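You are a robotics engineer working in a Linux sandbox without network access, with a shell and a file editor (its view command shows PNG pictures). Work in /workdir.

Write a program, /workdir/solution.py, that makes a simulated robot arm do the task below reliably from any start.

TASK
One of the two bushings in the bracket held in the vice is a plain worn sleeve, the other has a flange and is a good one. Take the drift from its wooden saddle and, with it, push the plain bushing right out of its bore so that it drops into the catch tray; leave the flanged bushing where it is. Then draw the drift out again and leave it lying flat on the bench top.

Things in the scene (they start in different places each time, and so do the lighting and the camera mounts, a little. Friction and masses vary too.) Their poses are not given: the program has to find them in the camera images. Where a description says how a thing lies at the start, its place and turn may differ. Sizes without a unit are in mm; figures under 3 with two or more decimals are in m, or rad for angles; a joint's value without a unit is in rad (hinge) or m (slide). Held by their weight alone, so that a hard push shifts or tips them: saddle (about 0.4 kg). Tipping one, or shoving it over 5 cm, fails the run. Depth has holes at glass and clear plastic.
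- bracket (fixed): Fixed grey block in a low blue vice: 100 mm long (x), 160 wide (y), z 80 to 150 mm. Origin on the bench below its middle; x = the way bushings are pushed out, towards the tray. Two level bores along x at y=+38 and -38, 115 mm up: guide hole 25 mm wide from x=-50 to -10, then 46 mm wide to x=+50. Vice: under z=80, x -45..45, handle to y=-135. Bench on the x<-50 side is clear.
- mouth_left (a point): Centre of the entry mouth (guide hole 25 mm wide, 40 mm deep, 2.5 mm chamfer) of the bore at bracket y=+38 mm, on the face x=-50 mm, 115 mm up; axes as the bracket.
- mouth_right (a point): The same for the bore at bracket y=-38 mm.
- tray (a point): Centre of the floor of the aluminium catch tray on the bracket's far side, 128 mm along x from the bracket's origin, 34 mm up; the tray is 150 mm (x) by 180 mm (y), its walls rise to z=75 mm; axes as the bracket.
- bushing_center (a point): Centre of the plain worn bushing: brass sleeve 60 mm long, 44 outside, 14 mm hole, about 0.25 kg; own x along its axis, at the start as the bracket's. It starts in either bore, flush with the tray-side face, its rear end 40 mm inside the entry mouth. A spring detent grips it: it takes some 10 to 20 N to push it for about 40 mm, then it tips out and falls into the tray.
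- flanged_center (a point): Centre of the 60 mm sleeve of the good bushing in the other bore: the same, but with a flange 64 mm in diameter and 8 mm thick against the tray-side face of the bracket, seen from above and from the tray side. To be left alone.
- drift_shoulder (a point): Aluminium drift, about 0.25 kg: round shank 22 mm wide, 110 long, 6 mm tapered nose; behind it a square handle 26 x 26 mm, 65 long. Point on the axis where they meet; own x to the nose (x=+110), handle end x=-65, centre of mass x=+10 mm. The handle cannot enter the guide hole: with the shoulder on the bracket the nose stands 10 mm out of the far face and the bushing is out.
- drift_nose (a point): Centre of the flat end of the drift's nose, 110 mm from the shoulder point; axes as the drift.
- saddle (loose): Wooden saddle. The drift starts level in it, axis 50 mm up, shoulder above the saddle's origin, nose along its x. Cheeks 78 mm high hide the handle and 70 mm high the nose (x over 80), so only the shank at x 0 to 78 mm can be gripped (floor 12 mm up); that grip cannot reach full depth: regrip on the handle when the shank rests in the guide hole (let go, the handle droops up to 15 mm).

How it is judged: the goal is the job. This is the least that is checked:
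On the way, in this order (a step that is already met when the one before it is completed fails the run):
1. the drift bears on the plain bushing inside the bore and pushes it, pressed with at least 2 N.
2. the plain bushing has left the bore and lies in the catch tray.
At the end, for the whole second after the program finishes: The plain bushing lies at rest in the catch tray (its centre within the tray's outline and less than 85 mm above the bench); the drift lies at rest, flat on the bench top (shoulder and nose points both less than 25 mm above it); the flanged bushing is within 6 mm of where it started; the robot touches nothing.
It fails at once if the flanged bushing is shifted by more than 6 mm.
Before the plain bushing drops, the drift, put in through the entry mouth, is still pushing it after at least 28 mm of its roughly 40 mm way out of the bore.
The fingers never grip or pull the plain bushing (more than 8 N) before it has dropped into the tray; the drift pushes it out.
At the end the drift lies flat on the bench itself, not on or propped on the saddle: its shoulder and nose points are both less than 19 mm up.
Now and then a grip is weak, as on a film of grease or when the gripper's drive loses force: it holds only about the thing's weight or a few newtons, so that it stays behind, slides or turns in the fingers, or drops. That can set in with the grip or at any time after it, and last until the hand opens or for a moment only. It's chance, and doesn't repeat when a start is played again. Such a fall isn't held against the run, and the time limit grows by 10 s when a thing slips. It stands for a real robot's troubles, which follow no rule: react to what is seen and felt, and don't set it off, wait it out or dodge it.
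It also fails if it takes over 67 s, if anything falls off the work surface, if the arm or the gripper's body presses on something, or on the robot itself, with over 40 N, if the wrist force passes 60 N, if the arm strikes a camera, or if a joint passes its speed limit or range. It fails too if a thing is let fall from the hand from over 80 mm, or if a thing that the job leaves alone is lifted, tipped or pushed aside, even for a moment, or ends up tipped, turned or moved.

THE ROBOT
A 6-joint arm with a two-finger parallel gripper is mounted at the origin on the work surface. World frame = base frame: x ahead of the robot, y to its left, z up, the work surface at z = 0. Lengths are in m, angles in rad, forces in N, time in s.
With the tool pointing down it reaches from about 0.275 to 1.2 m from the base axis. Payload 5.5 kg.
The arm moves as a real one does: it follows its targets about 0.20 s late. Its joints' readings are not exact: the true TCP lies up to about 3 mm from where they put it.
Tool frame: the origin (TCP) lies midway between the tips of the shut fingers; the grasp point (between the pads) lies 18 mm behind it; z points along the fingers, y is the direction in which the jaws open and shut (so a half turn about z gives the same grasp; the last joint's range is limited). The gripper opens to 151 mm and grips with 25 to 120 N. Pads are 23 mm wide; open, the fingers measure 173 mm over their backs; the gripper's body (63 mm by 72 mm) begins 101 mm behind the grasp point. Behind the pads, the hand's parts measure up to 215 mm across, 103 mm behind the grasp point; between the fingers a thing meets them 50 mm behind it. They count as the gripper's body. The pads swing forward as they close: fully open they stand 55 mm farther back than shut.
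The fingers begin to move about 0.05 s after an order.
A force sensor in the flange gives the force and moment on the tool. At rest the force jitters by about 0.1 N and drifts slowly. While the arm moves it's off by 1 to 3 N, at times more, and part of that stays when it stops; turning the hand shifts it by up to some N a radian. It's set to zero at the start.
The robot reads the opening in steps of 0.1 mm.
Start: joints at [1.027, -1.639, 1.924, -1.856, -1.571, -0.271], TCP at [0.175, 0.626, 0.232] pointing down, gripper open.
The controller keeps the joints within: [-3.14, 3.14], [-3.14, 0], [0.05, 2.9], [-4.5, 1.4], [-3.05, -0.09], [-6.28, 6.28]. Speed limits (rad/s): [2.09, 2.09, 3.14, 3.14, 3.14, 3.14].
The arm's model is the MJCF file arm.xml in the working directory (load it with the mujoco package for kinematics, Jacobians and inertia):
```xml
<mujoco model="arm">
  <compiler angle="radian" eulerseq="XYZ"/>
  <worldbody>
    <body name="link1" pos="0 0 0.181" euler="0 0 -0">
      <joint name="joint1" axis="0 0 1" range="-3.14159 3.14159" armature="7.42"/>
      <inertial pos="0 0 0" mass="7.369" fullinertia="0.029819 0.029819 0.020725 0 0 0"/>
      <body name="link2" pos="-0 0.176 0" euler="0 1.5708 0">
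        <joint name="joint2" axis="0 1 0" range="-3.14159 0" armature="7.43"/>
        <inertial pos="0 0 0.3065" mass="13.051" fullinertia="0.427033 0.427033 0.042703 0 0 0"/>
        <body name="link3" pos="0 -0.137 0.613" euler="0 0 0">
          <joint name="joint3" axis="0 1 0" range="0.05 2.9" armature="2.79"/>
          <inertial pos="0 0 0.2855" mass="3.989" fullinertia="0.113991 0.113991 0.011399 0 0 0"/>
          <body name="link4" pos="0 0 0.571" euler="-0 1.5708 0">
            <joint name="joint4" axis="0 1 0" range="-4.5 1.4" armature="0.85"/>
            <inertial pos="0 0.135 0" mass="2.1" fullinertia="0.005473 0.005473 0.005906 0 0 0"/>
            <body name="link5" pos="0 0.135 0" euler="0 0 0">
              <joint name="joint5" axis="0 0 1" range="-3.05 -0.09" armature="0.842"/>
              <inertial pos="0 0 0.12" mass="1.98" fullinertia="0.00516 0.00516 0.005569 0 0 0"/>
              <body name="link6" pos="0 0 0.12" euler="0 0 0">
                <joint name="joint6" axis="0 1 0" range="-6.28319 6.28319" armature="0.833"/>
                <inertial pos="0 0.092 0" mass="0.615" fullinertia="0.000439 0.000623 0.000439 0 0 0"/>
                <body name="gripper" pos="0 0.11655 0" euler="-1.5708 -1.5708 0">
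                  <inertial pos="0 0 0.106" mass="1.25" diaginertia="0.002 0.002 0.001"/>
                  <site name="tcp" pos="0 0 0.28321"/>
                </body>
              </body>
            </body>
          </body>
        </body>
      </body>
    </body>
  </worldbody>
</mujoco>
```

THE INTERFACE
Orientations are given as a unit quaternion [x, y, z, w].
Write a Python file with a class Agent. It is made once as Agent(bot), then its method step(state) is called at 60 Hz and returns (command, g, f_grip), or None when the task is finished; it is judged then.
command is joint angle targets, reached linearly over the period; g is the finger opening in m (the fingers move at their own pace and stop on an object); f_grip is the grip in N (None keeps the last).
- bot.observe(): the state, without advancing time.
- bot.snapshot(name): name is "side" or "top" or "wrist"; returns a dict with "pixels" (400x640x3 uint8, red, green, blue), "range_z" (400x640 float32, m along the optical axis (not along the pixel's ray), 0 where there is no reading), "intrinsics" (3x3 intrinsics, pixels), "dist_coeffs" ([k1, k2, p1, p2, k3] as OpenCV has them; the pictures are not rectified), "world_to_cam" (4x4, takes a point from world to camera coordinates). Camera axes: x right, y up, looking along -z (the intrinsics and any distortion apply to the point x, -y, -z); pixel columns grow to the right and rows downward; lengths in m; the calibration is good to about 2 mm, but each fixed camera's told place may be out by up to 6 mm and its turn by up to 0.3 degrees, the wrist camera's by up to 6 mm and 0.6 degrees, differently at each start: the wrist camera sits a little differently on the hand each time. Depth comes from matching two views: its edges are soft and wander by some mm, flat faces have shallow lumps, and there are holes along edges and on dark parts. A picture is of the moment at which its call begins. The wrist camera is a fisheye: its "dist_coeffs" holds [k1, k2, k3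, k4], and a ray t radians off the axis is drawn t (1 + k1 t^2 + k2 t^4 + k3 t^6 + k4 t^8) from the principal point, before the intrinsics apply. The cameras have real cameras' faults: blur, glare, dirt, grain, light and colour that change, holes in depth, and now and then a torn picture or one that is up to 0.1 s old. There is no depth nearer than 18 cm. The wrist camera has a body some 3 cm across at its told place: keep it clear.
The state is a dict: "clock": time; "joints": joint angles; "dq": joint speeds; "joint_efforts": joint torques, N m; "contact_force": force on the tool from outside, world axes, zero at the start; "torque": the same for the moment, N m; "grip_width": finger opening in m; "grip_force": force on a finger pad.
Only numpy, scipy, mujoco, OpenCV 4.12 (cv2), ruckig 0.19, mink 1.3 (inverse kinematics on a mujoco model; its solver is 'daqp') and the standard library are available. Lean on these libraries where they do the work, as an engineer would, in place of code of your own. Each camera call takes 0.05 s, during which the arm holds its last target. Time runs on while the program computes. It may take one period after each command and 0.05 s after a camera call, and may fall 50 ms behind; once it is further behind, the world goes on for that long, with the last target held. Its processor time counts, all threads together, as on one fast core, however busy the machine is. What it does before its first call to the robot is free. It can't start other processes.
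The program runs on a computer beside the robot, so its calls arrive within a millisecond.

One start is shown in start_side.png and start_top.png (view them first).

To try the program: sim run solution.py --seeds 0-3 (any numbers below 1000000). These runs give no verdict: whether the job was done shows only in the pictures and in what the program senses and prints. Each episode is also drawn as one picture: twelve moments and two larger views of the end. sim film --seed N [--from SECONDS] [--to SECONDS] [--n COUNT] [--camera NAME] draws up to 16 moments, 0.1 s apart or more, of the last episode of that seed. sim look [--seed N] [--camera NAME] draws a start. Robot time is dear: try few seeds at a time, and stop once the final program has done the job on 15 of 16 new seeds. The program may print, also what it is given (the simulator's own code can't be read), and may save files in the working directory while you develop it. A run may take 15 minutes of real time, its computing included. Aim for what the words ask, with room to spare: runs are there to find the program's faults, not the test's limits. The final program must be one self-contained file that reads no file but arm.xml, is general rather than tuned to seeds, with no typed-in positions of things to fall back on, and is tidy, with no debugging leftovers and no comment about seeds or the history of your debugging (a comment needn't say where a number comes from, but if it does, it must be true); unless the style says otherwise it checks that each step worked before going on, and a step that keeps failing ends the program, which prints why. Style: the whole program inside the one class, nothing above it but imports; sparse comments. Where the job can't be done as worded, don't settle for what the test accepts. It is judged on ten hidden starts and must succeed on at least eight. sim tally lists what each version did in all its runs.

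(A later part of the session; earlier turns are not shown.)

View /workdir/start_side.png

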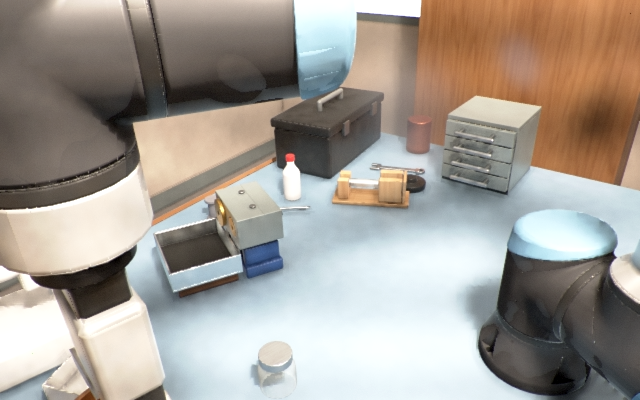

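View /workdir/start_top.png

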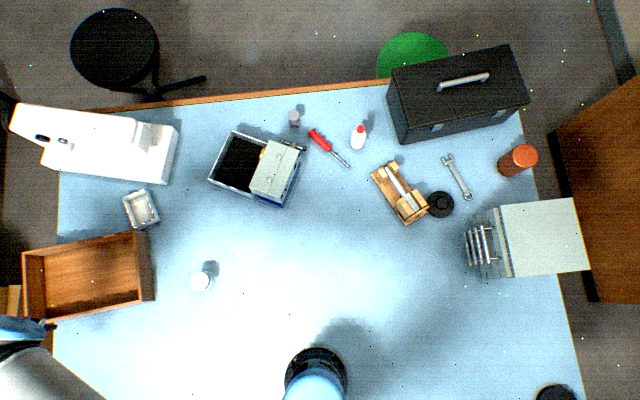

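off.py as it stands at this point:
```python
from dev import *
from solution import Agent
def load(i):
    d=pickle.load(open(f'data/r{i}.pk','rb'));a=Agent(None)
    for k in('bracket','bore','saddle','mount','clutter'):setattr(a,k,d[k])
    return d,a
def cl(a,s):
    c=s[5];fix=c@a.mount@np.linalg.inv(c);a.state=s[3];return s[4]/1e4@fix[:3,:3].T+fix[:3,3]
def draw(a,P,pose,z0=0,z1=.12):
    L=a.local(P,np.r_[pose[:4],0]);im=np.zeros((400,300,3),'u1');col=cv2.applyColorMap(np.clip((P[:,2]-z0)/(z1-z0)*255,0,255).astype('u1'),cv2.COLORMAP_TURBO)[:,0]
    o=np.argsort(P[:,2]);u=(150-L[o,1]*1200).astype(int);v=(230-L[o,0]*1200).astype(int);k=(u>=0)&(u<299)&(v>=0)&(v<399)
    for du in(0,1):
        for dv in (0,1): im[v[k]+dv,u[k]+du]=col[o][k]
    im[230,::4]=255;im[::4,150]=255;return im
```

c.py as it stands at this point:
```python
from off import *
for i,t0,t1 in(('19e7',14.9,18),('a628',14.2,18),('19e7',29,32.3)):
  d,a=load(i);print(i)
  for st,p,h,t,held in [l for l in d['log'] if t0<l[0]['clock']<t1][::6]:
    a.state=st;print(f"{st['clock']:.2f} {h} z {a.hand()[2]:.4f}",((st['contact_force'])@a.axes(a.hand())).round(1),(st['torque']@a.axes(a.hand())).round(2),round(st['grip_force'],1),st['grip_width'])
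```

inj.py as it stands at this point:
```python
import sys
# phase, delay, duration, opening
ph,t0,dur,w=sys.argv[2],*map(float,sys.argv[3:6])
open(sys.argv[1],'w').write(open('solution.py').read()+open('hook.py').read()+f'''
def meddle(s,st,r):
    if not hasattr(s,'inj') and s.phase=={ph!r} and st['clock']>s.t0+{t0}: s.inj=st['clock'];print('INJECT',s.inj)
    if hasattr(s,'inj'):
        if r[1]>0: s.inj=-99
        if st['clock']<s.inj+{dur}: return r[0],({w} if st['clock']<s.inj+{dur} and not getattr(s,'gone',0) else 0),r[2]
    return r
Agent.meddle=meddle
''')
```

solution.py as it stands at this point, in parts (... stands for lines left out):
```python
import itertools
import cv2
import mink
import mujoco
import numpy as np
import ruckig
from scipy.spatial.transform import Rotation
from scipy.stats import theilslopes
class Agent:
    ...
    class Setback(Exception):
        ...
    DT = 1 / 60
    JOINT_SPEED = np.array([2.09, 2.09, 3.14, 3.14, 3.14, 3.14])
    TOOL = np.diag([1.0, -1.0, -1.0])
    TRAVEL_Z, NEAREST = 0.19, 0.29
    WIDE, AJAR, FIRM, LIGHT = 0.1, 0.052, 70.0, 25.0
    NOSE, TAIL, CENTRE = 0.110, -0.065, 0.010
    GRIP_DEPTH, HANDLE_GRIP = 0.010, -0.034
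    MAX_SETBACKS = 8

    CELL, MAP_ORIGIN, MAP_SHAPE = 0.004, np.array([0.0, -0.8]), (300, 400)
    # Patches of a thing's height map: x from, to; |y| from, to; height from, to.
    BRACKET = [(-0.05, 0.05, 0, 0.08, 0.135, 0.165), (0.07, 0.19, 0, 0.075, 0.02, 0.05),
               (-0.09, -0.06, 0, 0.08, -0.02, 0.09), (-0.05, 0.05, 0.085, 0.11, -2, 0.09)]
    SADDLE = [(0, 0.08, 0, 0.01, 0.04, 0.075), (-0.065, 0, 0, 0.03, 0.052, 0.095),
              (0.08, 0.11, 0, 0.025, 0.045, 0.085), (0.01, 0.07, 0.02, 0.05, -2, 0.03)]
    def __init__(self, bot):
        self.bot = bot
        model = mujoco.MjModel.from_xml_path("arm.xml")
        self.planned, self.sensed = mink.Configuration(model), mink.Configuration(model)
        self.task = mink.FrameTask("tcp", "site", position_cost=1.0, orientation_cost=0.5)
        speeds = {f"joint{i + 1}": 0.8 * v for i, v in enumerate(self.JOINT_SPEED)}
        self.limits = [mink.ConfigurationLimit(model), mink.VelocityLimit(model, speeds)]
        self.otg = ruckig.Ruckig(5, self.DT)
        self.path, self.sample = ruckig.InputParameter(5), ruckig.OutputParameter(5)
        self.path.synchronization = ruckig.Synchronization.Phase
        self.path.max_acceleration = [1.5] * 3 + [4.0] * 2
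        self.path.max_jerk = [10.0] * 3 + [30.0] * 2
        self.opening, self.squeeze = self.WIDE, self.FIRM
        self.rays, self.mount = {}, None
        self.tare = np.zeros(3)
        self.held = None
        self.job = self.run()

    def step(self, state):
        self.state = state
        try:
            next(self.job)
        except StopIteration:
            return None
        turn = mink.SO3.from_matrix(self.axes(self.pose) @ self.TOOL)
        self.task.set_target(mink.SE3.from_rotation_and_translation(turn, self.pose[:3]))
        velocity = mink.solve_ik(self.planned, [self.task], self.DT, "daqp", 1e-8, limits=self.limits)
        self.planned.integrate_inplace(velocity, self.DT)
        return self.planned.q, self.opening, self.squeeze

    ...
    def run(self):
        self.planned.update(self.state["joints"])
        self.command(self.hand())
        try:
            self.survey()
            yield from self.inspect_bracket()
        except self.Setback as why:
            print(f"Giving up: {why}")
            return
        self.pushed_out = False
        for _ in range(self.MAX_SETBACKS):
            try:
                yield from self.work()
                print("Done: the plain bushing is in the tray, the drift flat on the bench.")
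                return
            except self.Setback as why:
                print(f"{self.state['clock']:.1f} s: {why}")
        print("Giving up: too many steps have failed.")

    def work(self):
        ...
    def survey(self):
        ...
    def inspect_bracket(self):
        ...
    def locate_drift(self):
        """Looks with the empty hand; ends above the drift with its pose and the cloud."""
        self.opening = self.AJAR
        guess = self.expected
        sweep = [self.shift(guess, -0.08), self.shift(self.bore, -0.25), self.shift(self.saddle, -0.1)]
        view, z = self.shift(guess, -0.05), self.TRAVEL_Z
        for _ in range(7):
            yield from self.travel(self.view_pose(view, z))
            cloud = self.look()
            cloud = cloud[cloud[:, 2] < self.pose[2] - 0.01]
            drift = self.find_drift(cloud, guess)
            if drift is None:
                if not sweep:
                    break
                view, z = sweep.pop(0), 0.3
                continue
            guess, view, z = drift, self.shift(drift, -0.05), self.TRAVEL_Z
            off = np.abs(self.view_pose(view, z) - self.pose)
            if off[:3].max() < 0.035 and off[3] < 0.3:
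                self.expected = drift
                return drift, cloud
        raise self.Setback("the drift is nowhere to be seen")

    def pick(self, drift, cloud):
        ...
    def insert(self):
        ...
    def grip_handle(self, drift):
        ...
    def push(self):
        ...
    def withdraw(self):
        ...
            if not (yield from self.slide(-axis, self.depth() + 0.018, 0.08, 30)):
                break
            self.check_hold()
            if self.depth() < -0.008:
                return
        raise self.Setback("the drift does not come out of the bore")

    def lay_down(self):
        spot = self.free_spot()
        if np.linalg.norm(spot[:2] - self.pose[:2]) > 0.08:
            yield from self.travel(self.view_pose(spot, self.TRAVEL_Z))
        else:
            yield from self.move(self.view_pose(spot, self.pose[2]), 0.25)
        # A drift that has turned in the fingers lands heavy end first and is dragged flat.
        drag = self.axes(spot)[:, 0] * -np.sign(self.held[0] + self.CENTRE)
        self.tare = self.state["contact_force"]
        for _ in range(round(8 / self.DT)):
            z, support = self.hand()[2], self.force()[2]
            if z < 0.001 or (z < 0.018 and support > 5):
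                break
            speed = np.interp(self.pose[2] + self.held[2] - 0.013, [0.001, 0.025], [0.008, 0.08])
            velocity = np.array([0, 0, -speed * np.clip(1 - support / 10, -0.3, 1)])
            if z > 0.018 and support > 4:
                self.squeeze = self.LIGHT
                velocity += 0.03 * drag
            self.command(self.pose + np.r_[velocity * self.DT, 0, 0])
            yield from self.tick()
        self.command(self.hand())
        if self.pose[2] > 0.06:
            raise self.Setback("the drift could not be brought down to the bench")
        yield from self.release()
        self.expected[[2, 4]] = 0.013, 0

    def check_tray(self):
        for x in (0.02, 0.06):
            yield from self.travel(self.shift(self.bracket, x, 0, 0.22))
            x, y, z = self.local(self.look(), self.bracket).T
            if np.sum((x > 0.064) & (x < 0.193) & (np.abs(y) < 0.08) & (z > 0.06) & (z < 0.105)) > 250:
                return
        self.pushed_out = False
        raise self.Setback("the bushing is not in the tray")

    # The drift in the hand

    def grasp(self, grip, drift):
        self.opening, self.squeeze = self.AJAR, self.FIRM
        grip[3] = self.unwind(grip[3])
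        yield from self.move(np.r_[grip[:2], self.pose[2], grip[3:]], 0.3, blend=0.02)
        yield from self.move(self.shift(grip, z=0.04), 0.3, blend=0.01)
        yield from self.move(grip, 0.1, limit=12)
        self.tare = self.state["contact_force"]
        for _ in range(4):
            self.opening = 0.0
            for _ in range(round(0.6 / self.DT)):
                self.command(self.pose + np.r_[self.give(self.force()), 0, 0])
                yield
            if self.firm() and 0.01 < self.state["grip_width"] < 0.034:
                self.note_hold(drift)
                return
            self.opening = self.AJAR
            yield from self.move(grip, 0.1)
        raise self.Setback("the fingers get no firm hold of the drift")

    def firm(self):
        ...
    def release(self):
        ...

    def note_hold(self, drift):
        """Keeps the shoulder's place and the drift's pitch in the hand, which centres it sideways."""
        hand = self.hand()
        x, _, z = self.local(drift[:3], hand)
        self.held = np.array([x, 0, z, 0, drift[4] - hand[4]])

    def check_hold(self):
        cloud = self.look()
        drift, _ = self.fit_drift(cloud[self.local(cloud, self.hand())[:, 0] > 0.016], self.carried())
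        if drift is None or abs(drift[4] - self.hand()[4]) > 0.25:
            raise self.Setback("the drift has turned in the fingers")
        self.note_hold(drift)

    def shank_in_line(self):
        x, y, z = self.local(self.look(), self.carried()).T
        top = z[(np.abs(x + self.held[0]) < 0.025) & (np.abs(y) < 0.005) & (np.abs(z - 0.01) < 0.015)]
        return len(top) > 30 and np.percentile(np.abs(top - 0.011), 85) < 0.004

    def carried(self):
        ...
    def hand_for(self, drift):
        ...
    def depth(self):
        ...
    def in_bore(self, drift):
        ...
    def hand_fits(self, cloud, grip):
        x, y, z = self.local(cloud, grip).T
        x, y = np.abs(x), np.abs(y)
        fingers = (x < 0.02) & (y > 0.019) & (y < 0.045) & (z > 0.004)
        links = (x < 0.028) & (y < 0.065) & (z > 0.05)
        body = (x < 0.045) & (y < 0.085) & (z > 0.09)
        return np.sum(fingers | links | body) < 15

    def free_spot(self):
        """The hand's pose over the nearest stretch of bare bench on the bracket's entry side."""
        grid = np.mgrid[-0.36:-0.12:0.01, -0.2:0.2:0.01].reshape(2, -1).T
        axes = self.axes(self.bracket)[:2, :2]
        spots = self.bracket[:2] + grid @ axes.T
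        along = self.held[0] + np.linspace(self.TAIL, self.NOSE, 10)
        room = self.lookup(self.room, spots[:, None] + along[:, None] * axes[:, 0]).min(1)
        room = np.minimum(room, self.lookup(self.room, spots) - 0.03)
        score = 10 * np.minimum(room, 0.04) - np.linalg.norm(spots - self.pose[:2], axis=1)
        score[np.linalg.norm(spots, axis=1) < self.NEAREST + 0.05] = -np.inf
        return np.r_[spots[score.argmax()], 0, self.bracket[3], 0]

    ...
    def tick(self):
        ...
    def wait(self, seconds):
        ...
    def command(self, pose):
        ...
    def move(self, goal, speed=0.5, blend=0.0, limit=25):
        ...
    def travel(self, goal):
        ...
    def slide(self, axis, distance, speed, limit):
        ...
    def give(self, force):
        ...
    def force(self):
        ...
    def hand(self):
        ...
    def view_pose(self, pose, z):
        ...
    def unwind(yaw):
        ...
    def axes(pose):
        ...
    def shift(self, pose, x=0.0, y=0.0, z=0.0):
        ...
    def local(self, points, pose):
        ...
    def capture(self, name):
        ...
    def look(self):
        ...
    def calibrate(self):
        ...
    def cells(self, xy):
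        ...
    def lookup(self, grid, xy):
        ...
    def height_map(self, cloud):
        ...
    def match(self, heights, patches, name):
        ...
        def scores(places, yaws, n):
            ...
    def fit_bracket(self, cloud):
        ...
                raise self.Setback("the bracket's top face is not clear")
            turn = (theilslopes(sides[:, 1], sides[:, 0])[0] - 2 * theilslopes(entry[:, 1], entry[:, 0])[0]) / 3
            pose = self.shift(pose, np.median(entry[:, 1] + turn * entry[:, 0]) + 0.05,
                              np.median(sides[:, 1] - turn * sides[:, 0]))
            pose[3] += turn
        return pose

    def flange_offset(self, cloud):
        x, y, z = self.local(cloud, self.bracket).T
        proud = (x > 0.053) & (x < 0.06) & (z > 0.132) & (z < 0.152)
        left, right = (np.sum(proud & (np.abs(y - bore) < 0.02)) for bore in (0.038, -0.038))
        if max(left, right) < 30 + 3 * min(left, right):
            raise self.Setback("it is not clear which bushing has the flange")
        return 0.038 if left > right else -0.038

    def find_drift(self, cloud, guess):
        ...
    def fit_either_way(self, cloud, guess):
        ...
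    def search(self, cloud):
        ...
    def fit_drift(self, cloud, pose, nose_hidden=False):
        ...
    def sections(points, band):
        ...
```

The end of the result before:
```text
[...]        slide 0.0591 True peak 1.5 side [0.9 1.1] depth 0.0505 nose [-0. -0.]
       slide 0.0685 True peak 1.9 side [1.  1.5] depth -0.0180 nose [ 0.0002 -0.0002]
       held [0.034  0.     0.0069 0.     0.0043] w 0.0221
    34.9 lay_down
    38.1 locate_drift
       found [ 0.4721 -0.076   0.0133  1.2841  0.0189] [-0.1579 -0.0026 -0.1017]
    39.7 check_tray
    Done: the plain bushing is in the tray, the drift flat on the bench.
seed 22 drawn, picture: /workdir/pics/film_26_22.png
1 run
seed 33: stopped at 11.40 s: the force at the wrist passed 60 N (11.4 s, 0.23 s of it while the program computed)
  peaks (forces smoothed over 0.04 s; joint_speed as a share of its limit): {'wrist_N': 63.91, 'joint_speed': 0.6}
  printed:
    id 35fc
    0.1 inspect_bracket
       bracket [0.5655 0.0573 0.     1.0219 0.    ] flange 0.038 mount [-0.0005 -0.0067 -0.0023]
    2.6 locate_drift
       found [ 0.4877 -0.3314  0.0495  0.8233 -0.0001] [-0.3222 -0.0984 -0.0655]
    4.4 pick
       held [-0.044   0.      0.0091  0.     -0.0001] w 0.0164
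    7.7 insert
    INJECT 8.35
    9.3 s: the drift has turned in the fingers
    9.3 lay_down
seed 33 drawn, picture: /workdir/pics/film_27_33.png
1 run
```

```bash
cd /workdir; sim film --seed 33 --from 8.4 --to 11.4 --n 12 --camera side
```

View /workdir/pics/film_27_33.png

```text
picture: /workdir/pics/part_1_33.png
```

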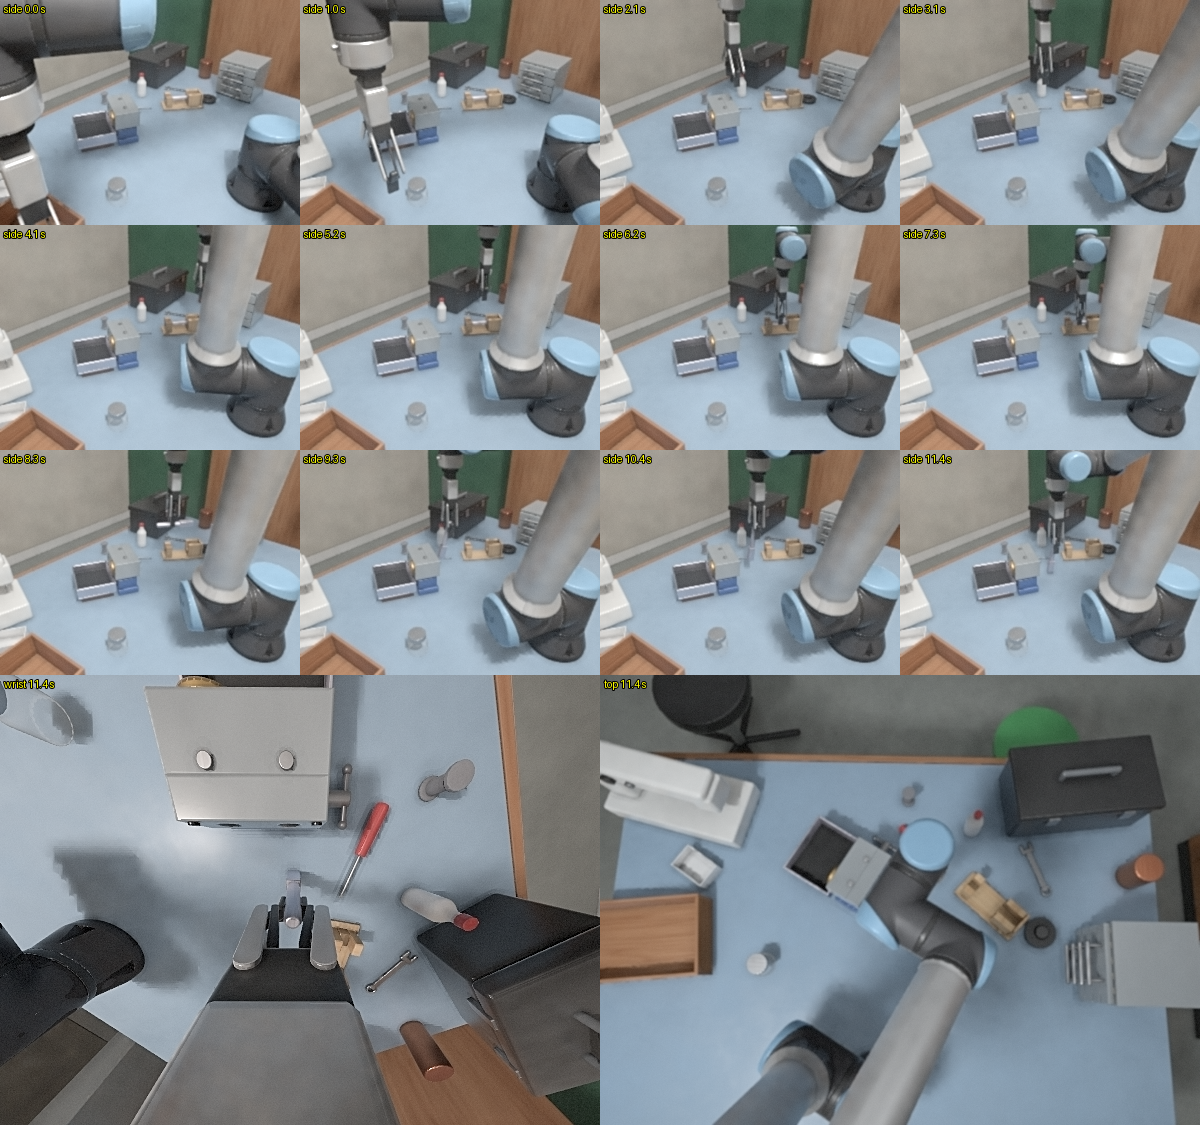

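```bash
cd /workdir; python - <<'E'
s=open('solution.py').read()
def rep(a,b):
    global s
    assert s.count(a)==1,a
    s=s.replace(a,b)
a=s.index("    def lay_down(");b=s.index("    def check_tray(")
s=s[:a]+'''    def lay_down(self):
        drag = None
        for _ in range(3):
            planned, drag = drag, self.drag_needed()
            if drag == planned:
                break
            spot = self.free_spot(drag)
            if np.linalg.norm(spot[:2] - self.pose[:2]) > 0.08 or abs(spot[3] - self.pose[3]) > 0.2:
                yield from self.travel(self.view_pose(spot, self.TRAVEL_Z))
            else:
                yield from self.move(self.view_pose(spot, self.pose[2]), 0.25)
        yield from self.touch_down(drag)
        yield from self.release()
        self.expected[[2, 4]] = 0.013, 0

    def touch_down(self, drag):
        """Lowers the drift until the bench bears it; one that lands on an end is dragged flat."""
        start, ahead = self.pose[:3], self.axes(self.pose)[:, 0]
        self.tare = self.state["contact_force"]
        for _ in range(round(12 / self.DT)):
            z, support = self.hand()[2], self.force()[2]
            if z < 0.001 or (z < 0.018 and support > 5):
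                break
            gap = self.pose[2] + self.held[2] - 0.013
            speed = min(np.interp(gap, [0.001, 0.025], [0.008, 0.08]), 0.03 if drag else 1)
            pose = self.pose.copy()
            pose[2] -= speed * np.clip(1 - support / 14, -0.3, 1) * self.DT
            if support > 14:
                pose[2] = max(pose[2], z)
            if z > 0.018 and support > 3:
                self.squeeze = self.LIGHT
                if abs((pose[:3] - start) @ ahead) < self.DRAG:
                    pose[:3] += 0.05 * drag * ahead * self.DT
            self.command(pose)
            yield from self.tick()
        self.command(self.hand())
        if self.pose[2] > 0.05:
            raise self.Setback("the drift could not be brought down to the bench")

'''+s[b:]
rep("    MAX_SETBACKS","    DRAG = 0.11\n    MAX_SETBACKS")
a=s.index("    def check_hold(");b=s.index("    def shank_in_line(")
s=s[:a]+'''    def see_hold(self, cloud):
        """Updates the hold from the part ahead of the fingers; False if the drift has turned far."""
        drift, _ = self.fit_drift(cloud[self.local(cloud, self.hand())[:, 0] > 0.016], self.carried())
        if drift is None or abs(drift[4] - self.hand()[4]) > 0.25:
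            return False
        self.note_hold(drift)
        return True

    def check_hold(self):
        if not (self.see_hold(self.look()) or self.see_hold(self.look())):
            raise self.Setback("the drift has turned in the fingers")

    def drag_needed(self):
        """0 for a level drift, else the way along the hand's x that leads away from its low end."""
        cloud = self.look()
        if self.see_hold(cloud):
            return 0
        x, y, z = self.local(cloud[cloud[:, 2] > 0.015], self.hand()).T
        low_ahead = (x > 0.016) & (x < 0.07) & (np.abs(y) < 0.014) & (z < 0.012) & (z > -0.1)
        return -1 if low_ahead.sum() > 40 else 1

'''+s[b:]
a=s.index("    def free_spot(");b=s.index("    # Motion")
s=s[:a]+'''    def free_spot(self, drag):
        """The hand's pose over the nearest strip of bare bench with room for the drift and the drag."""
        grid = np.mgrid[-0.4:-0.12:0.01, -0.25:0.25:0.01].reshape(2, -1).T
        spots = self.bracket[:2] + grid @ self.axes(self.bracket)[:2, :2].T
        stroke = np.linspace(0, drag * self.DRAG, 4)
        length = self.held[0] + np.linspace(self.TAIL, self.NOSE, 10)
        options = []
        for turn in np.radians(np.arange(-90, 91, 15)):
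            yaw = self.pose[3] + turn
            ahead = np.array([np.cos(yaw), np.sin(yaw)])
            hand = spots[:, None] + stroke[:, None] * ahead
            drift = spots[:, None] + np.add.outer(stroke, length).reshape(-1, 1) * ahead
            room = np.minimum(self.lookup(self.room, drift).min(1), self.lookup(self.room, hand).min(1) - 0.03)
            score = 10 * np.minimum(room, 0.04) - np.linalg.norm(spots - self.pose[:2], axis=1) - 0.2 * abs(turn)
            score[np.linalg.norm(hand, axis=2).min(1) < self.NEAREST + 0.03] = -np.inf
            options.append((score.max(), *spots[score.argmax()], 0, self.unwind(yaw), 0))
        return np.array(max(options)[1:])

'''+s[b:]
open('solution.py','w').write(s)
h=open('hook.py').read()
h=h.replace("    def flange_offset","    def free_spot(s,d):\n        r=super().free_spot(d);print('   drag',d,'spot',s.local(r[:3],s.bracket),r[3]-s.pose[3]);return r\n    def flange_offset")
open('hook.py','w').write(h)
E
python inj.py i2.py lay_down 0.1 0.6 0.02575;  python inj.py i3.py insert 0.6 0.9 0.0217
cat >> i3.py <<'E'
def hf(s,c,g):
    return Base.hand_fits(s,c,g) and (hasattr(s,'inj') or s.local(g[:3],s.expected)[0]>.043)
Agent.hand_fits=hf
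E
sim run i2.py --seeds 32 > o2.txt & sim run i3.py --seeds 33 > o3.txt; wait; cat o[23].txt
```

```text
seed 32: ran (31.62 s, 0.32 s of it while the program computed)
  peaks (forces smoothed over 0.04 s; joint_speed as a share of its limit): {'wrist_N': 18.76, 'joint_speed': 0.62}
  printed:
    id acd2
    0.1 inspect_bracket
       bracket [0.5136 0.0705 0.     1.0524 0.    ] flange -0.038 mount [ 0.0004 -0.0018 -0.0026]
    2.6 locate_drift
       found [ 0.5416 -0.2303  0.0499  0.5091 -0.0016] [-0.1974 -0.2113 -0.0651]
    4.2 pick
       held [-0.0202  0.      0.0091  0.      0.0005] w 0.0163
    7.5 insert
       held [-0.0202  0.      0.0089  0.      0.    ] w 0.0162
       held [-0.0202  0.      0.0091  0.      0.0029] w 0.0162
       slide 0.0460 True peak 2.0 side [3.2 0.8] depth 0.0338 nose [ 0.0001 -0.0002]
       slide 0.0182 True peak 7.1 side [1.3 0.9] depth 0.0516 nose [ 0.0002 -0.0004]
       slide 0.0020 True peak 0.1 side [0.7 0.8] depth 0.0502 nose [ 0.0002 -0.0003]
    13.8 locate_drift
       found [ 0.4297 -0.0083  0.1081  1.0875 -0.0911] [-0.06   -0.0042 -0.0069]
    15.3 grip_handle
       held [ 0.034   0.      0.0077  0.     -0.0001] w 0.0224
    18.2 push
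       slide 0.0554 True peak 7.6 side [3.3 1.2] depth 0.1047 nose [-0.0002  0.0001]
       slide 0.0120 False peak 8.2 side [1.3 1.9] depth 0.1069 nose [-0.0002 -0.0001]
    21.2 withdraw
       slide 0.0569 True peak 3.0 side [1.3 1. ] depth 0.0505 nose [-0.0004  0.0002]
       slide 0.0685 True peak 3.3 side [2.3 2.9] depth -0.0180 nose [ 0.0002 -0.0002]
       held [0.034  0.     0.0066 0.     0.0061] w 0.0222
    23.7 lay_down
       held [0.034  0.     0.0065 0.     0.0053] w 0.0222
       drag 0 spot [-0.23  0.04  0.  ] 0.0
    INJECT 23.9583
       held [0.034  0.     0.0065 0.     0.0056] w 0.0221
    27.2 locate_drift
       found [ 0.3831 -0.0806  0.0132  1.0329  0.0184] [-0.1459  0.0005 -0.1018]
    28.8 check_tray
    Done: the plain bushing is in the tray, the drift flat on the bench.
seed 32 drawn, picture: /workdir/pics/film_28_32.png
1 run
seed 33: ran (65.62 s, 0.57 s of it while the program computed)
  peaks (forces smoothed over 0.04 s; joint_speed as a share of its limit): {'wrist_N': 25.85, 'joint_speed': 0.6}
  printed:
    id 8370
    0.1 inspect_bracket
       bracket [0.5652 0.0571 0.     1.0168 0.    ] flange 0.038 mount [-0.0006 -0.0068 -0.0023]
    2.6 locate_drift
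       found [ 0.4877 -0.3314  0.0495  0.8257 -0.0001] [-0.3211 -0.1004 -0.0655]
    4.4 pick
       held [-0.0439  0.      0.0091  0.     -0.0001] w 0.0164
    8.8 insert
    INJECT 9.425
    10.5 s: the drift has turned in the fingers
    10.5 lay_down
       drag -1 spot [-0.16 -0.03  0.  ] 0.0
    23.6 s: the drift could not be brought down to the bench
    23.6 lay_down
       drag -1 spot [-0.28 -0.02  0.  ] 0.0
    30.5 locate_drift
       found [ 0.4455 -0.1798  0.0127 -2.1397  0.0171] [-0.2145  0.0152 -0.1023]
       found [ 0.446  -0.1742  0.0128 -2.1415  0.0188] [-0.2095  0.0177 -0.1022]
    35.7 pick
       held [-0.0181  0.      0.0091  0.      0.0002] w 0.0164
    39.1 insert
       held [-0.0181  0.      0.0084  0.      0.0026] w 0.0163
       held [-0.0181  0.      0.0083  0.     -0.    ] w 0.0163
       slide 0.0460 True peak 1.1 side [1.5 0.9] depth 0.0338 nose [ 0.0002 -0.    ]
       slide 0.0182 True peak 7.3 side [1.2 0.9] depth 0.0516 nose [ 0.0003 -0.0002]
       slide 0.0020 True peak 0.2 side [0.9 0.5] depth 0.0502 nose [ 0.0002 -0.    ]
    47.1 locate_drift
       found [ 0.544  -0.0556  0.1074  1.0444 -0.0918] [-0.057  -0.0033 -0.0076]
    48.6 grip_handle
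       held [ 0.0341  0.      0.0077  0.     -0.0001] w 0.0223
    51.5 push
       slide 0.0525 True peak 6.9 side [2.2 3.1] depth 0.1048 nose [ 0.0001 -0.0002]
       slide 0.0120 False peak 9.0 side [0.7 1.8] depth 0.1109 nose [ 0.0001 -0.0004]
    54.8 withdraw
       slide 0.0609 True peak 1.6 side [1.7 1.3] depth 0.0506 nose [-0.0001  0.0001]
       slide 0.0686 True peak 1.9 side [2.4 1.9] depth -0.0181 nose [ 0.0002 -0.0002]
       held [0.0311 0.     0.0059 0.     0.0143] w 0.0222
    57.4 lay_down
       held [0.0311 0.     0.006  0.     0.0145] w 0.0222
       drag 0 spot [-0.23 -0.04  0.  ] 0.0
       held [0.0311 0.     0.0061 0.     0.0156] w 0.0222
    61.1 locate_drift
       found [ 0.4955 -0.1337  0.013   1.0013  0.0178] [-0.1489 -0.0031 -0.102 ]
    62.7 check_tray
    Done: the plain bushing is in the tray, the drift flat on the bench.
seed 33 drawn, picture: /workdir/pics/film_29_33.png
1 run
```

```bash
cd /workdir; cat > c.py <<'E'
from off import *
for i,t0,t1 in(('8370',11,30.2),):
  d,a=load(i);print(i)
  for st,p,h,t,held in [l for l in d['log'] if t0<l[0]['clock']<t1][::12]:
    a.state=st;print(f"{st['clock']:.2f} {h}",a.local(a.hand()[:3],a.bracket),round(p[2],4),((st['contact_force']-t)@a.axes(a.hand())).round(1),round(st['grip_force'],1),st['grip_width'])
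cv2.imwrite('m.png',np.hstack([cv2.imdecode(s[2],1)[:,170:470] for s in d['shots'] if s[0]=='lay_down'][:4]))
E
python c.py
```

View /workdir/m.png

```text
8370
11.01 lay_down [-0.1406 -0.0347  0.1898] 0.19 [ 0.6  0.9 -3.5] 71.0 0.01887
11.21 lay_down [-0.1561 -0.0308  0.1898] 0.19 [-1.1  0.9 -3.3] 71.0 0.01887
11.41 lay_down [-0.1595 -0.0299  0.1897] 0.19 [-0.1  0.5 -3.2] 71.0 0.01887
11.76 lay_down [-0.16   -0.0298  0.1889] 0.1846 [-0.1 -0.   0.5] 71.0 0.01887
11.96 lay_down [-0.16   -0.0298  0.1842] 0.1787 [-0.3 -0.   0.1] 71.0 0.01887
12.16 lay_down [-0.16   -0.0298  0.1785] 0.1728 [-0.6 -0.   0.2] 71.0 0.01887
12.36 lay_down [-0.16   -0.0298  0.1727] 0.167 [-0.9 -0.1  0.8] 71.0 0.01887
12.56 lay_down [-0.16   -0.0298  0.1669] 0.1612 [-0.4 -0.3  0.6] 71.0 0.01887
12.76 lay_down [-0.16   -0.0298  0.161 ] 0.1553 [-0.2  0.5  0.2] 71.0 0.01887
12.96 lay_down [-0.16   -0.0298  0.1552] 0.1495 [-0.3 -0.4  0.3] 71.0 0.01887
13.16 lay_down [-0.16   -0.0298  0.1493] 0.1436 [-0.1 -0.4  0.5] 71.0 0.01887
13.36 lay_down [-0.16   -0.0298  0.1435] 0.1378 [-0.5  0.   0.5] 71.0 0.01887
13.56 lay_down [-0.16   -0.0298  0.1376] 0.1319 [-0.5  0.3 -0.3] 71.0 0.01887
13.76 lay_down [-0.16   -0.0298  0.1318] 0.126 [-0.3 -0.1 -0. ] 71.0 0.01887
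13.96 lay_down [-0.16   -0.0298  0.1258] 0.12 [-0.1  0.   0.5] 71.0 0.01887
14.16 lay_down [-0.16   -0.0298  0.1199] 0.1142 [-0.1  0.2  0.6] 71.0 0.01887
14.36 lay_down [-0.16   -0.0298  0.114 ] 0.1083 [-0.1 -0.3  0.3] 71.0 0.01887
14.56 lay_down [-0.16   -0.0298  0.1082] 0.1024 [-0.4  0.4  0.1] 71.0 0.01887
14.76 lay_down [-0.1602 -0.0307  0.1031] 0.1037 [-4.5  5.4 31.9] 75.5 0.01887
14.96 lay_down [-0.1641 -0.0304  0.1035] 0.1025 [ 0.9 -0.1  4.4] 71.7 0.01887
15.16 lay_down [-0.173  -0.0306  0.1026] 0.0997 [ 1.9  1.3 12.7] 72.8 0.01887
15.36 lay_down [-0.1829 -0.0308  0.1022] 0.102 [ 1.7 -0.6 11.3] 72.6 0.01887
15.56 lay_down [-0.1929 -0.0307  0.1023] 0.1003 [ 2.5  0.2 11.3] 72.6 0.01887
15.76 lay_down [-0.2028 -0.0309  0.1016] 0.1016 [ 2.6  0.1 12.9] 73.1 0.01887
15.96 lay_down [-0.2129 -0.0308  0.102 ] 0.1006 [ 2.6 -0.1 11.1] 72.7 0.01887
16.16 lay_down [-0.2229 -0.031   0.1015] 0.1016 [ 2.4  0.2 14.7] 73.1 0.01887
16.36 lay_down [-0.2329 -0.0308  0.1018] 0.101 [ 2.   0.2 11.2] 72.7 0.01887
16.56 lay_down [-0.2429 -0.0308  0.1015] 0.0998 [ 2.9  0.3 13. ] 72.9 0.01887
16.76 lay_down [-0.2529 -0.0309  0.1013] 0.1012 [ 2.7  0.  12.6] 73.1 0.01887
16.96 lay_down [-0.263  -0.0308  0.1016] 0.1003 [ 2.5  0.1 12. ] 72.7 0.01887
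17.16 lay_down [-0.2693 -0.0309  0.1011] 0.1011 [ 2.6  0.4 14. ] 73.1 0.01887
17.36 lay_down [-0.2705 -0.0308  0.1014] 0.1006 [ 2.1 -0.4 11.8] 72.8 0.01887
17.56 lay_down [-0.2707 -0.0309  0.1013] 0.1014 [ 1.1  1.  15.2] 73.3 0.01887
17.76 lay_down [-0.2707 -0.0307  0.1017] 0.1004 [ 2.  -0.  10.2] 72.6 0.01887
17.96 lay_down [-0.2708 -0.0309  0.1016] 0.1018 [ 1.5  0.5 12.8] 72.9 0.01887
18.16 lay_down [-0.2707 -0.0306  0.1018] 0.1001 [ 1.5  0.1 11.6] 72.8 0.01887
18.36 lay_down [-0.2708 -0.0307  0.1019] 0.1017 [1.3 0.2 9.8] 72.5 0.01887
18.56 lay_down [-0.2708 -0.0307  0.1019] 0.1019 [ 0.1  0.4 14. ] 73.1 0.01887
18.76 lay_down [-0.2708 -0.0305  0.1021] 0.1012 [ 1.1 -0.1  7.9] 72.3 0.01887
18.96 lay_down [-0.271  -0.0309  0.1018] 0.1023 [-1.   1.6 18.6] 73.7 0.01887
19.16 lay_down [-0.2707 -0.0304  0.1022] 0.1007 [ 1.3 -0.5  7.2] 72.2 0.01887
19.36 lay_down [-0.271  -0.031   0.1019] 0.1026 [-1.   1.5 16.4] 73.6 0.01887
19.56 lay_down [-0.2708 -0.0304  0.1024] 0.1004 [ 1.  -0.2  7.1] 72.2 0.01887
19.76 lay_down [-0.271  -0.0309  0.1021] 0.1027 [-0.2  1.5 13.1] 73.0 0.01887
19.96 lay_down [-0.2708 -0.0304  0.1023] 0.1 [0.6 0.4 9.8] 72.5 0.01887
20.16 lay_down [-0.271  -0.0307  0.1023] 0.1026 [-0.   1.1  9.7] 72.5 0.01887
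20.36 lay_down [-0.2709 -0.0305  0.1023] 0.0999 [-0.7  0.4 12.9] 72.9 0.01887
20.56 lay_down [-0.2709 -0.0305  0.1024] 0.1022 [0.4 0.7 6.9] 72.1 0.01887
20.76 lay_down [-0.271  -0.0307  0.1022] 0.1024 [-1.8  1.5 16.4] 73.4 0.01887
20.96 lay_down [-0.2708 -0.0304  0.1025] 0.1017 [0.5 0.3 5.9] 71.9 0.01887
21.16 lay_down [-0.271  -0.0308  0.1022] 0.1027 [-1.6  2.1 19.2] 73.9 0.01887
21.36 lay_down [-0.2708 -0.0303  0.1026] 0.101 [ 0.9 -0.3  5.1] 71.8 0.01887
21.56 lay_down [-0.2711 -0.0309  0.1022] 0.1029 [-1.5  2.  16.9] 73.6 0.01887
21.76 lay_down [-0.2708 -0.0303  0.1026] 0.1005 [ 0.4 -0.4  6.3] 72.0 0.01887
21.96 lay_down [-0.2711 -0.0308  0.1023] 0.103 [-1.   1.9 13.8] 73.0 0.01887
22.16 lay_down [-0.2708 -0.0303  0.1025] 0.1 [-0.1 -0.1  8. ] 72.3 0.01887
22.36 lay_down [-0.2711 -0.0308  0.1023] 0.1031 [-0.7  1.4 12.4] 72.9 0.01887
22.56 lay_down [-0.2708 -0.0303  0.1025] 0.1 [-0.2  0.3  9.6] 72.4 0.01887
22.76 lay_down [-0.271  -0.0307  0.1024] 0.103 [-0.4  1.2 10.6] 72.6 0.01887
22.96 lay_down [-0.2708 -0.0304  0.1025] 0.0999 [-0.2  0.2 10.9] 72.6 0.01887
23.16 lay_down [-0.271  -0.0306  0.1025] 0.1027 [0.  1.3 8.6] 72.3 0.01887
23.36 lay_down [-0.2709 -0.0305  0.1024] 0.1024 [-1.1  1.2 14.2] 73.1 0.01887
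23.56 lay_down [-0.2709 -0.0304  0.1026] 0.1022 [0.3 0.4 6.1] 72.0 0.01887
23.91 lay_down [-0.271  -0.0302  0.1026] 0.1027 [ 1.2 -0.8  4.9] 71.8 0.01887
24.11 lay_down [-0.2761 -0.0246  0.1028] 0.1027 [-0.2 -0.7  4.3] 71.7 0.01887
24.31 lay_down [-0.2794 -0.0209  0.1028] 0.1027 [ 0.3 -0.7  3.9] 71.7 0.01887
24.66 lay_down [-0.2799 -0.0202  0.1028] 0.1007 [ 0.2 -0.   0.2] 71.7 0.01887
24.86 lay_down [-0.2816 -0.0213  0.102 ] 0.1029 [-2.3  3.6 18.9] 74.7 0.01887
25.06 lay_down [-0.2885 -0.0201  0.1019] 0.0988 [-0.7  0.3 -2.5] 23.0 0.020757
25.26 lay_down [-0.2934 -0.0202  0.0987] 0.0929 [-1.6  0.2  0.7] 18.9 0.020979
25.46 lay_down [-0.2959 -0.0209  0.0965] 0.097 [-0.5  0.3  3.1] 24.6 0.020757
25.66 lay_down [-0.3015 -0.0204  0.096 ] 0.0914 [-1.8  1.   5. ] 25.2 0.020757
25.86 lay_down [-0.3065 -0.0208  0.0941] 0.094 [0.9 0.2 1.3] 24.5 0.020757
26.06 lay_down [-0.3125 -0.0203  0.0932] 0.0886 [-1.7  0.6  5.3] 25.1 0.020757
26.26 lay_down [-0.3174 -0.0208  0.0899] 0.0861 [-2.7  0.   6.2] 25.1 0.020757
26.46 lay_down [-0.3254 -0.0203  0.0861] 0.081 [-1.2  0.2  1. ] 24.6 0.020646
26.66 lay_down [-0.3298 -0.0204  0.0816] 0.0762 [-2.4  0.8  2.3] 24.8 0.020646
26.86 lay_down [-0.3322 -0.0203  0.0766] 0.0712 [-2.1  0.1  2.2] 24.8 0.020646
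27.06 lay_down [-0.3326 -0.0202  0.0715] 0.0658 [-1.7  0.8  1.1] 24.8 0.020646
27.26 lay_down [-0.3326 -0.0202  0.0661] 0.0603 [-1.8  0.8  0.6] 25.0 0.020646
27.46 lay_down [-0.3326 -0.0202  0.0605] 0.0545 [-1.7  0.9  0.6] 25.2 0.020646
27.66 lay_down [-0.3326 -0.0202  0.0548] 0.0488 [-2.3  0.5  0.4] 25.5 0.020646
27.86 lay_down [-0.3326 -0.0202  0.049 ] 0.043 [-2.   0.6 -0. ] 25.8 0.020646
28.06 lay_down [-0.3326 -0.0201  0.0432] 0.037 [-2.2  0.8  0.1] 26.3 0.020646
28.26 lay_down [-0.3326 -0.0201  0.0372] 0.0311 [-1.9  0.5  0.2] 26.8 0.020646
28.46 lay_down [-0.3326 -0.0201  0.0313] 0.0253 [-1.7  0.6  0.3] 27.4 0.020646
28.66 lay_down [-0.3326 -0.0202  0.0255] 0.0195 [-1.9  1.   0.2] 28.0 0.020646
28.86 lay_down [-0.3326 -0.0201  0.0197] 0.0135 [-1.5  0.6  0.2] 28.8 0.020757
29.06 lay_down [-0.3326 -0.0202  0.0138] 0.0085 [-2.1  0.8 -0.1] 29.5 0.020757
29.26 lay_down [-0.3325 -0.0201  0.009 ] 0.0057 [-2.1  1.1  0.6] 30.1 0.020757
29.46 lay_down [-0.3325 -0.0201  0.006 ] 0.004 [-2.   0.7  0.6] 30.4 0.020757
29.66 lay_down [-0.3326 -0.0202  0.0042] 0.0025 [-1.9  0.8  0.5] 30.6 0.020757
29.86 lay_down [-0.3326 -0.0201  0.0026] 0.0009 [-2.1  0.3  0.4] 30.7 0.020757
30.06 lay_down [-0.3326 -0.0201  0.0011] -0.0006 [-1.5  0.3  0.6] 30.9 0.020757
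```

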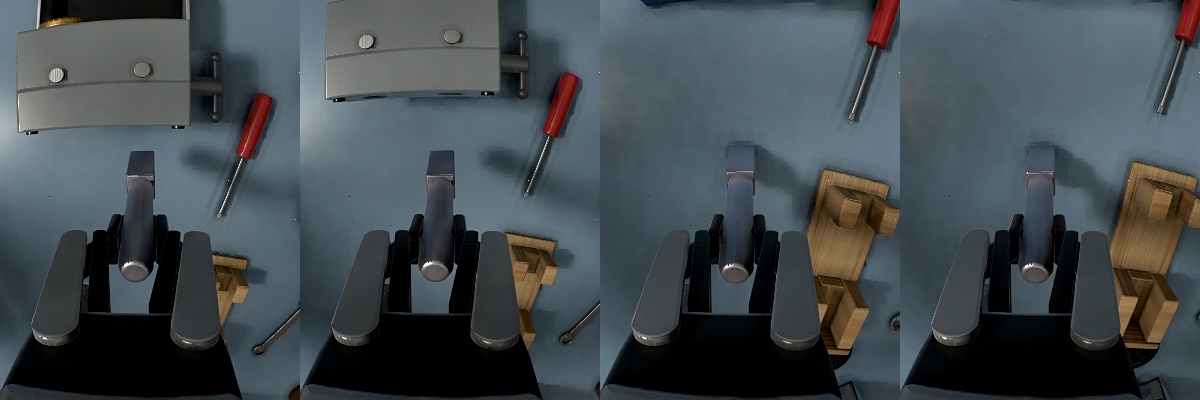

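```bash
cd /workdir; python - <<'E'
s=open('solution.py').read()
def rep(a,b):
    global s
    assert s.count(a)==1,a
    s=s.replace(a,b)
rep("""                self.squeeze = self.LIGHT
""","""                # A lower force setting does not ease a closed grip; backing the fingers off does.
                if self.state["grip_force"] > self.LIGHT:
                    self.opening = max(self.opening, self.state["grip_width"]) + 0.0001
""")
rep("self.opening, self.squeeze = self.WIDE, self.FIRM","self.opening = self.WIDE")
rep("self.opening, self.squeeze = self.AJAR, self.FIRM","self.opening = self.AJAR")
rep("self.opening, self.squeeze\n","self.opening, self.FIRM\n")
rep("round(12 / self.DT)","round(10 / self.DT)")
rep("""        self.held = None
        self.job""","""        self.held, self.pushed_out = None, False
        self.job""")
rep("""        self.pushed_out = False
        for _ in range(self.MAX""","""        for _ in range(self.MAX""")
open('solution.py','w').write(s)
s=open('inj.py').read().replace("if r[1]>0:","if r[1]>.04:");open('inj.py','w').write(s)
E
python inj.py i2.py withdraw 1.6 1.0 0.02595;  python inj.py i3.py insert 0.6 0.9 0.0217
cat >> i3.py <<'E'
def hf(s,c,g):
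    return Base.hand_fits(s,c,g) and (hasattr(s,'inj') or s.local(g[:3],s.expected)[0]>.043)
Agent.hand_fits=hf
E
sim run i2.py --seeds 32 > o2.txt & sim run i3.py --seeds 33 > o3.txt; wait; cat o[23].txt
```

```text
seed 32: ran (29.7 s, 0.33 s of it while the program computed)
  peaks (forces smoothed over 0.04 s; joint_speed as a share of its limit): {'wrist_N': 18.76, 'joint_speed': 0.62}
  printed:
    id b88d
    0.1 inspect_bracket
       bracket [0.5136 0.0705 0.     1.0524 0.    ] flange -0.038 mount [ 0.0004 -0.0018 -0.0026]
    2.6 locate_drift
       found [ 0.5416 -0.2303  0.0499  0.5091 -0.0016] [-0.1974 -0.2113 -0.0651]
    4.2 pick
       held [-0.0202  0.      0.0091  0.      0.0005] w 0.0163
    7.5 insert
       held [-0.0202  0.      0.0089  0.      0.    ] w 0.0162
       held [-0.0202  0.      0.0091  0.      0.0029] w 0.0162
       slide 0.0460 True peak 2.0 side [3.2 0.8] depth 0.0338 nose [ 0.0001 -0.0002]
       slide 0.0182 True peak 7.1 side [1.3 0.9] depth 0.0516 nose [ 0.0002 -0.0004]
       slide 0.0020 True peak 0.1 side [0.7 0.8] depth 0.0502 nose [ 0.0002 -0.0003]
    13.8 locate_drift
       found [ 0.4297 -0.0083  0.1081  1.0875 -0.0911] [-0.06   -0.0042 -0.0069]
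    15.3 grip_handle
       held [ 0.034   0.      0.0077  0.     -0.0001] w 0.0224
    18.2 push
       slide 0.0554 True peak 7.6 side [3.3 1.2] depth 0.1047 nose [-0.0002  0.0001]
       slide 0.0120 False peak 8.2 side [1.3 1.9] depth 0.1069 nose [-0.0002 -0.0001]
    21.2 withdraw
       slide 0.0569 True peak 3.0 side [1.3 1. ] depth 0.0505 nose [-0.0004  0.0002]
    INJECT 22.7917
       slide 0.0685 True peak 3.3 side [2.3 2.7] depth -0.0181 nose [-0. -0.]
    23.9 s: the drift has turned in the fingers
    23.9 lay_down
       drag -1 spot [-0.23  0.04  0.  ] 0.0
    24.2 s: the drift has slipped out of the fingers
    24.2 locate_drift
       found [ 0.4042 -0.1168  0.0132  1.3893  0.0194] [-0.1669 -0.0358 -0.1018]
       found [ 0.4063 -0.1183  0.013   1.4028  0.0188] [-0.1671 -0.0383 -0.102 ]
    26.8 check_tray
    Done: the plain bushing is in the tray, the drift flat on the bench.
seed 32 drawn, picture: /workdir/pics/film_31_32.png
1 run
seed 33: ran (55.3 s, 0.58 s of it while the program computed)
  peaks (forces smoothed over 0.04 s; joint_speed as a share of its limit): {'wrist_N': 26.73, 'joint_speed': 0.6}
  printed:
    id fded
    0.1 inspect_bracket
       bracket [0.5654 0.0573 0.     1.0216 0.    ] flange 0.038 mount [-0.0005 -0.0068 -0.0023]
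    2.6 locate_drift
       found [ 0.4877 -0.3314  0.0495  0.8208 -0.0005] [-0.322  -0.0986 -0.0655]
    4.4 pick
       held [-0.044   0.      0.0091  0.     -0.0001] w 0.0164
    7.8 insert
    INJECT 8.375
    9.4 s: the drift has turned in the fingers
    9.4 lay_down
       drag -1 spot [-0.16 -0.03  0.  ] 0.0
    20.2 locate_drift
       found [ 0.488  -0.1322  0.0128 -2.1284  0.0196] [-0.152   0.0051 -0.1022]
       found [ 0.4893 -0.1248  0.0128 -2.1312  0.0206] [-0.145   0.0078 -0.1022]
    25.4 pick
       held [-0.018   0.      0.0091  0.      0.0001] w 0.0164
    28.8 insert
       held [-0.018   0.      0.0085  0.      0.0029] w 0.0163
       held [-0.018   0.      0.0085  0.      0.0025] w 0.0163
       slide 0.0460 True peak 1.0 side [0.7 0.9] depth 0.0338 nose [ 0.0003 -0.0002]
       slide 0.0182 True peak 8.0 side [1.  1.1] depth 0.0516 nose [ 0.0003 -0.0004]
       slide 0.0020 True peak 0.0 side [0.5 0.6] depth 0.0502 nose [ 0.0003 -0.0003]
    36.8 locate_drift
       found [ 0.5447 -0.0544  0.1076  1.0454 -0.0909] [-0.056  -0.0026 -0.0074]
    38.3 grip_handle
       held [ 0.0341  0.      0.0077  0.     -0.0001] w 0.0223
    41.2 push
       slide 0.0515 True peak 6.8 side [1.2 3.4] depth 0.1048 nose [ 0.0002 -0.0002]
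       slide 0.0120 False peak 8.9 side [0.6 1.9] depth 0.1109 nose [ 0.0001 -0.0004]
    44.5 withdraw
       slide 0.0609 True peak 1.9 side [1.  1.5] depth 0.0506 nose [-0.0001  0.    ]
       slide 0.0686 True peak 2.1 side [1.2 2.1] depth -0.0181 nose [ 0.0002 -0.0002]
       held [0.0311 0.     0.006  0.     0.0139] w 0.0222
    47.1 lay_down
       held [0.0311 0.     0.006  0.     0.0142] w 0.0222
       drag 0 spot [-0.23 -0.04  0.  ] 2.220446049250313e-16
       held [0.0311 0.     0.0059 0.     0.0131] w 0.0222
    50.8 locate_drift
       found [ 0.4968 -0.1339  0.0129  1.0065  0.019 ] [-0.1489 -0.0033 -0.1021]
    52.3 check_tray
    Done: the plain bushing is in the tray, the drift flat on the bench.
seed 33 drawn, picture: /workdir/pics/film_30_33.png
1 run
```

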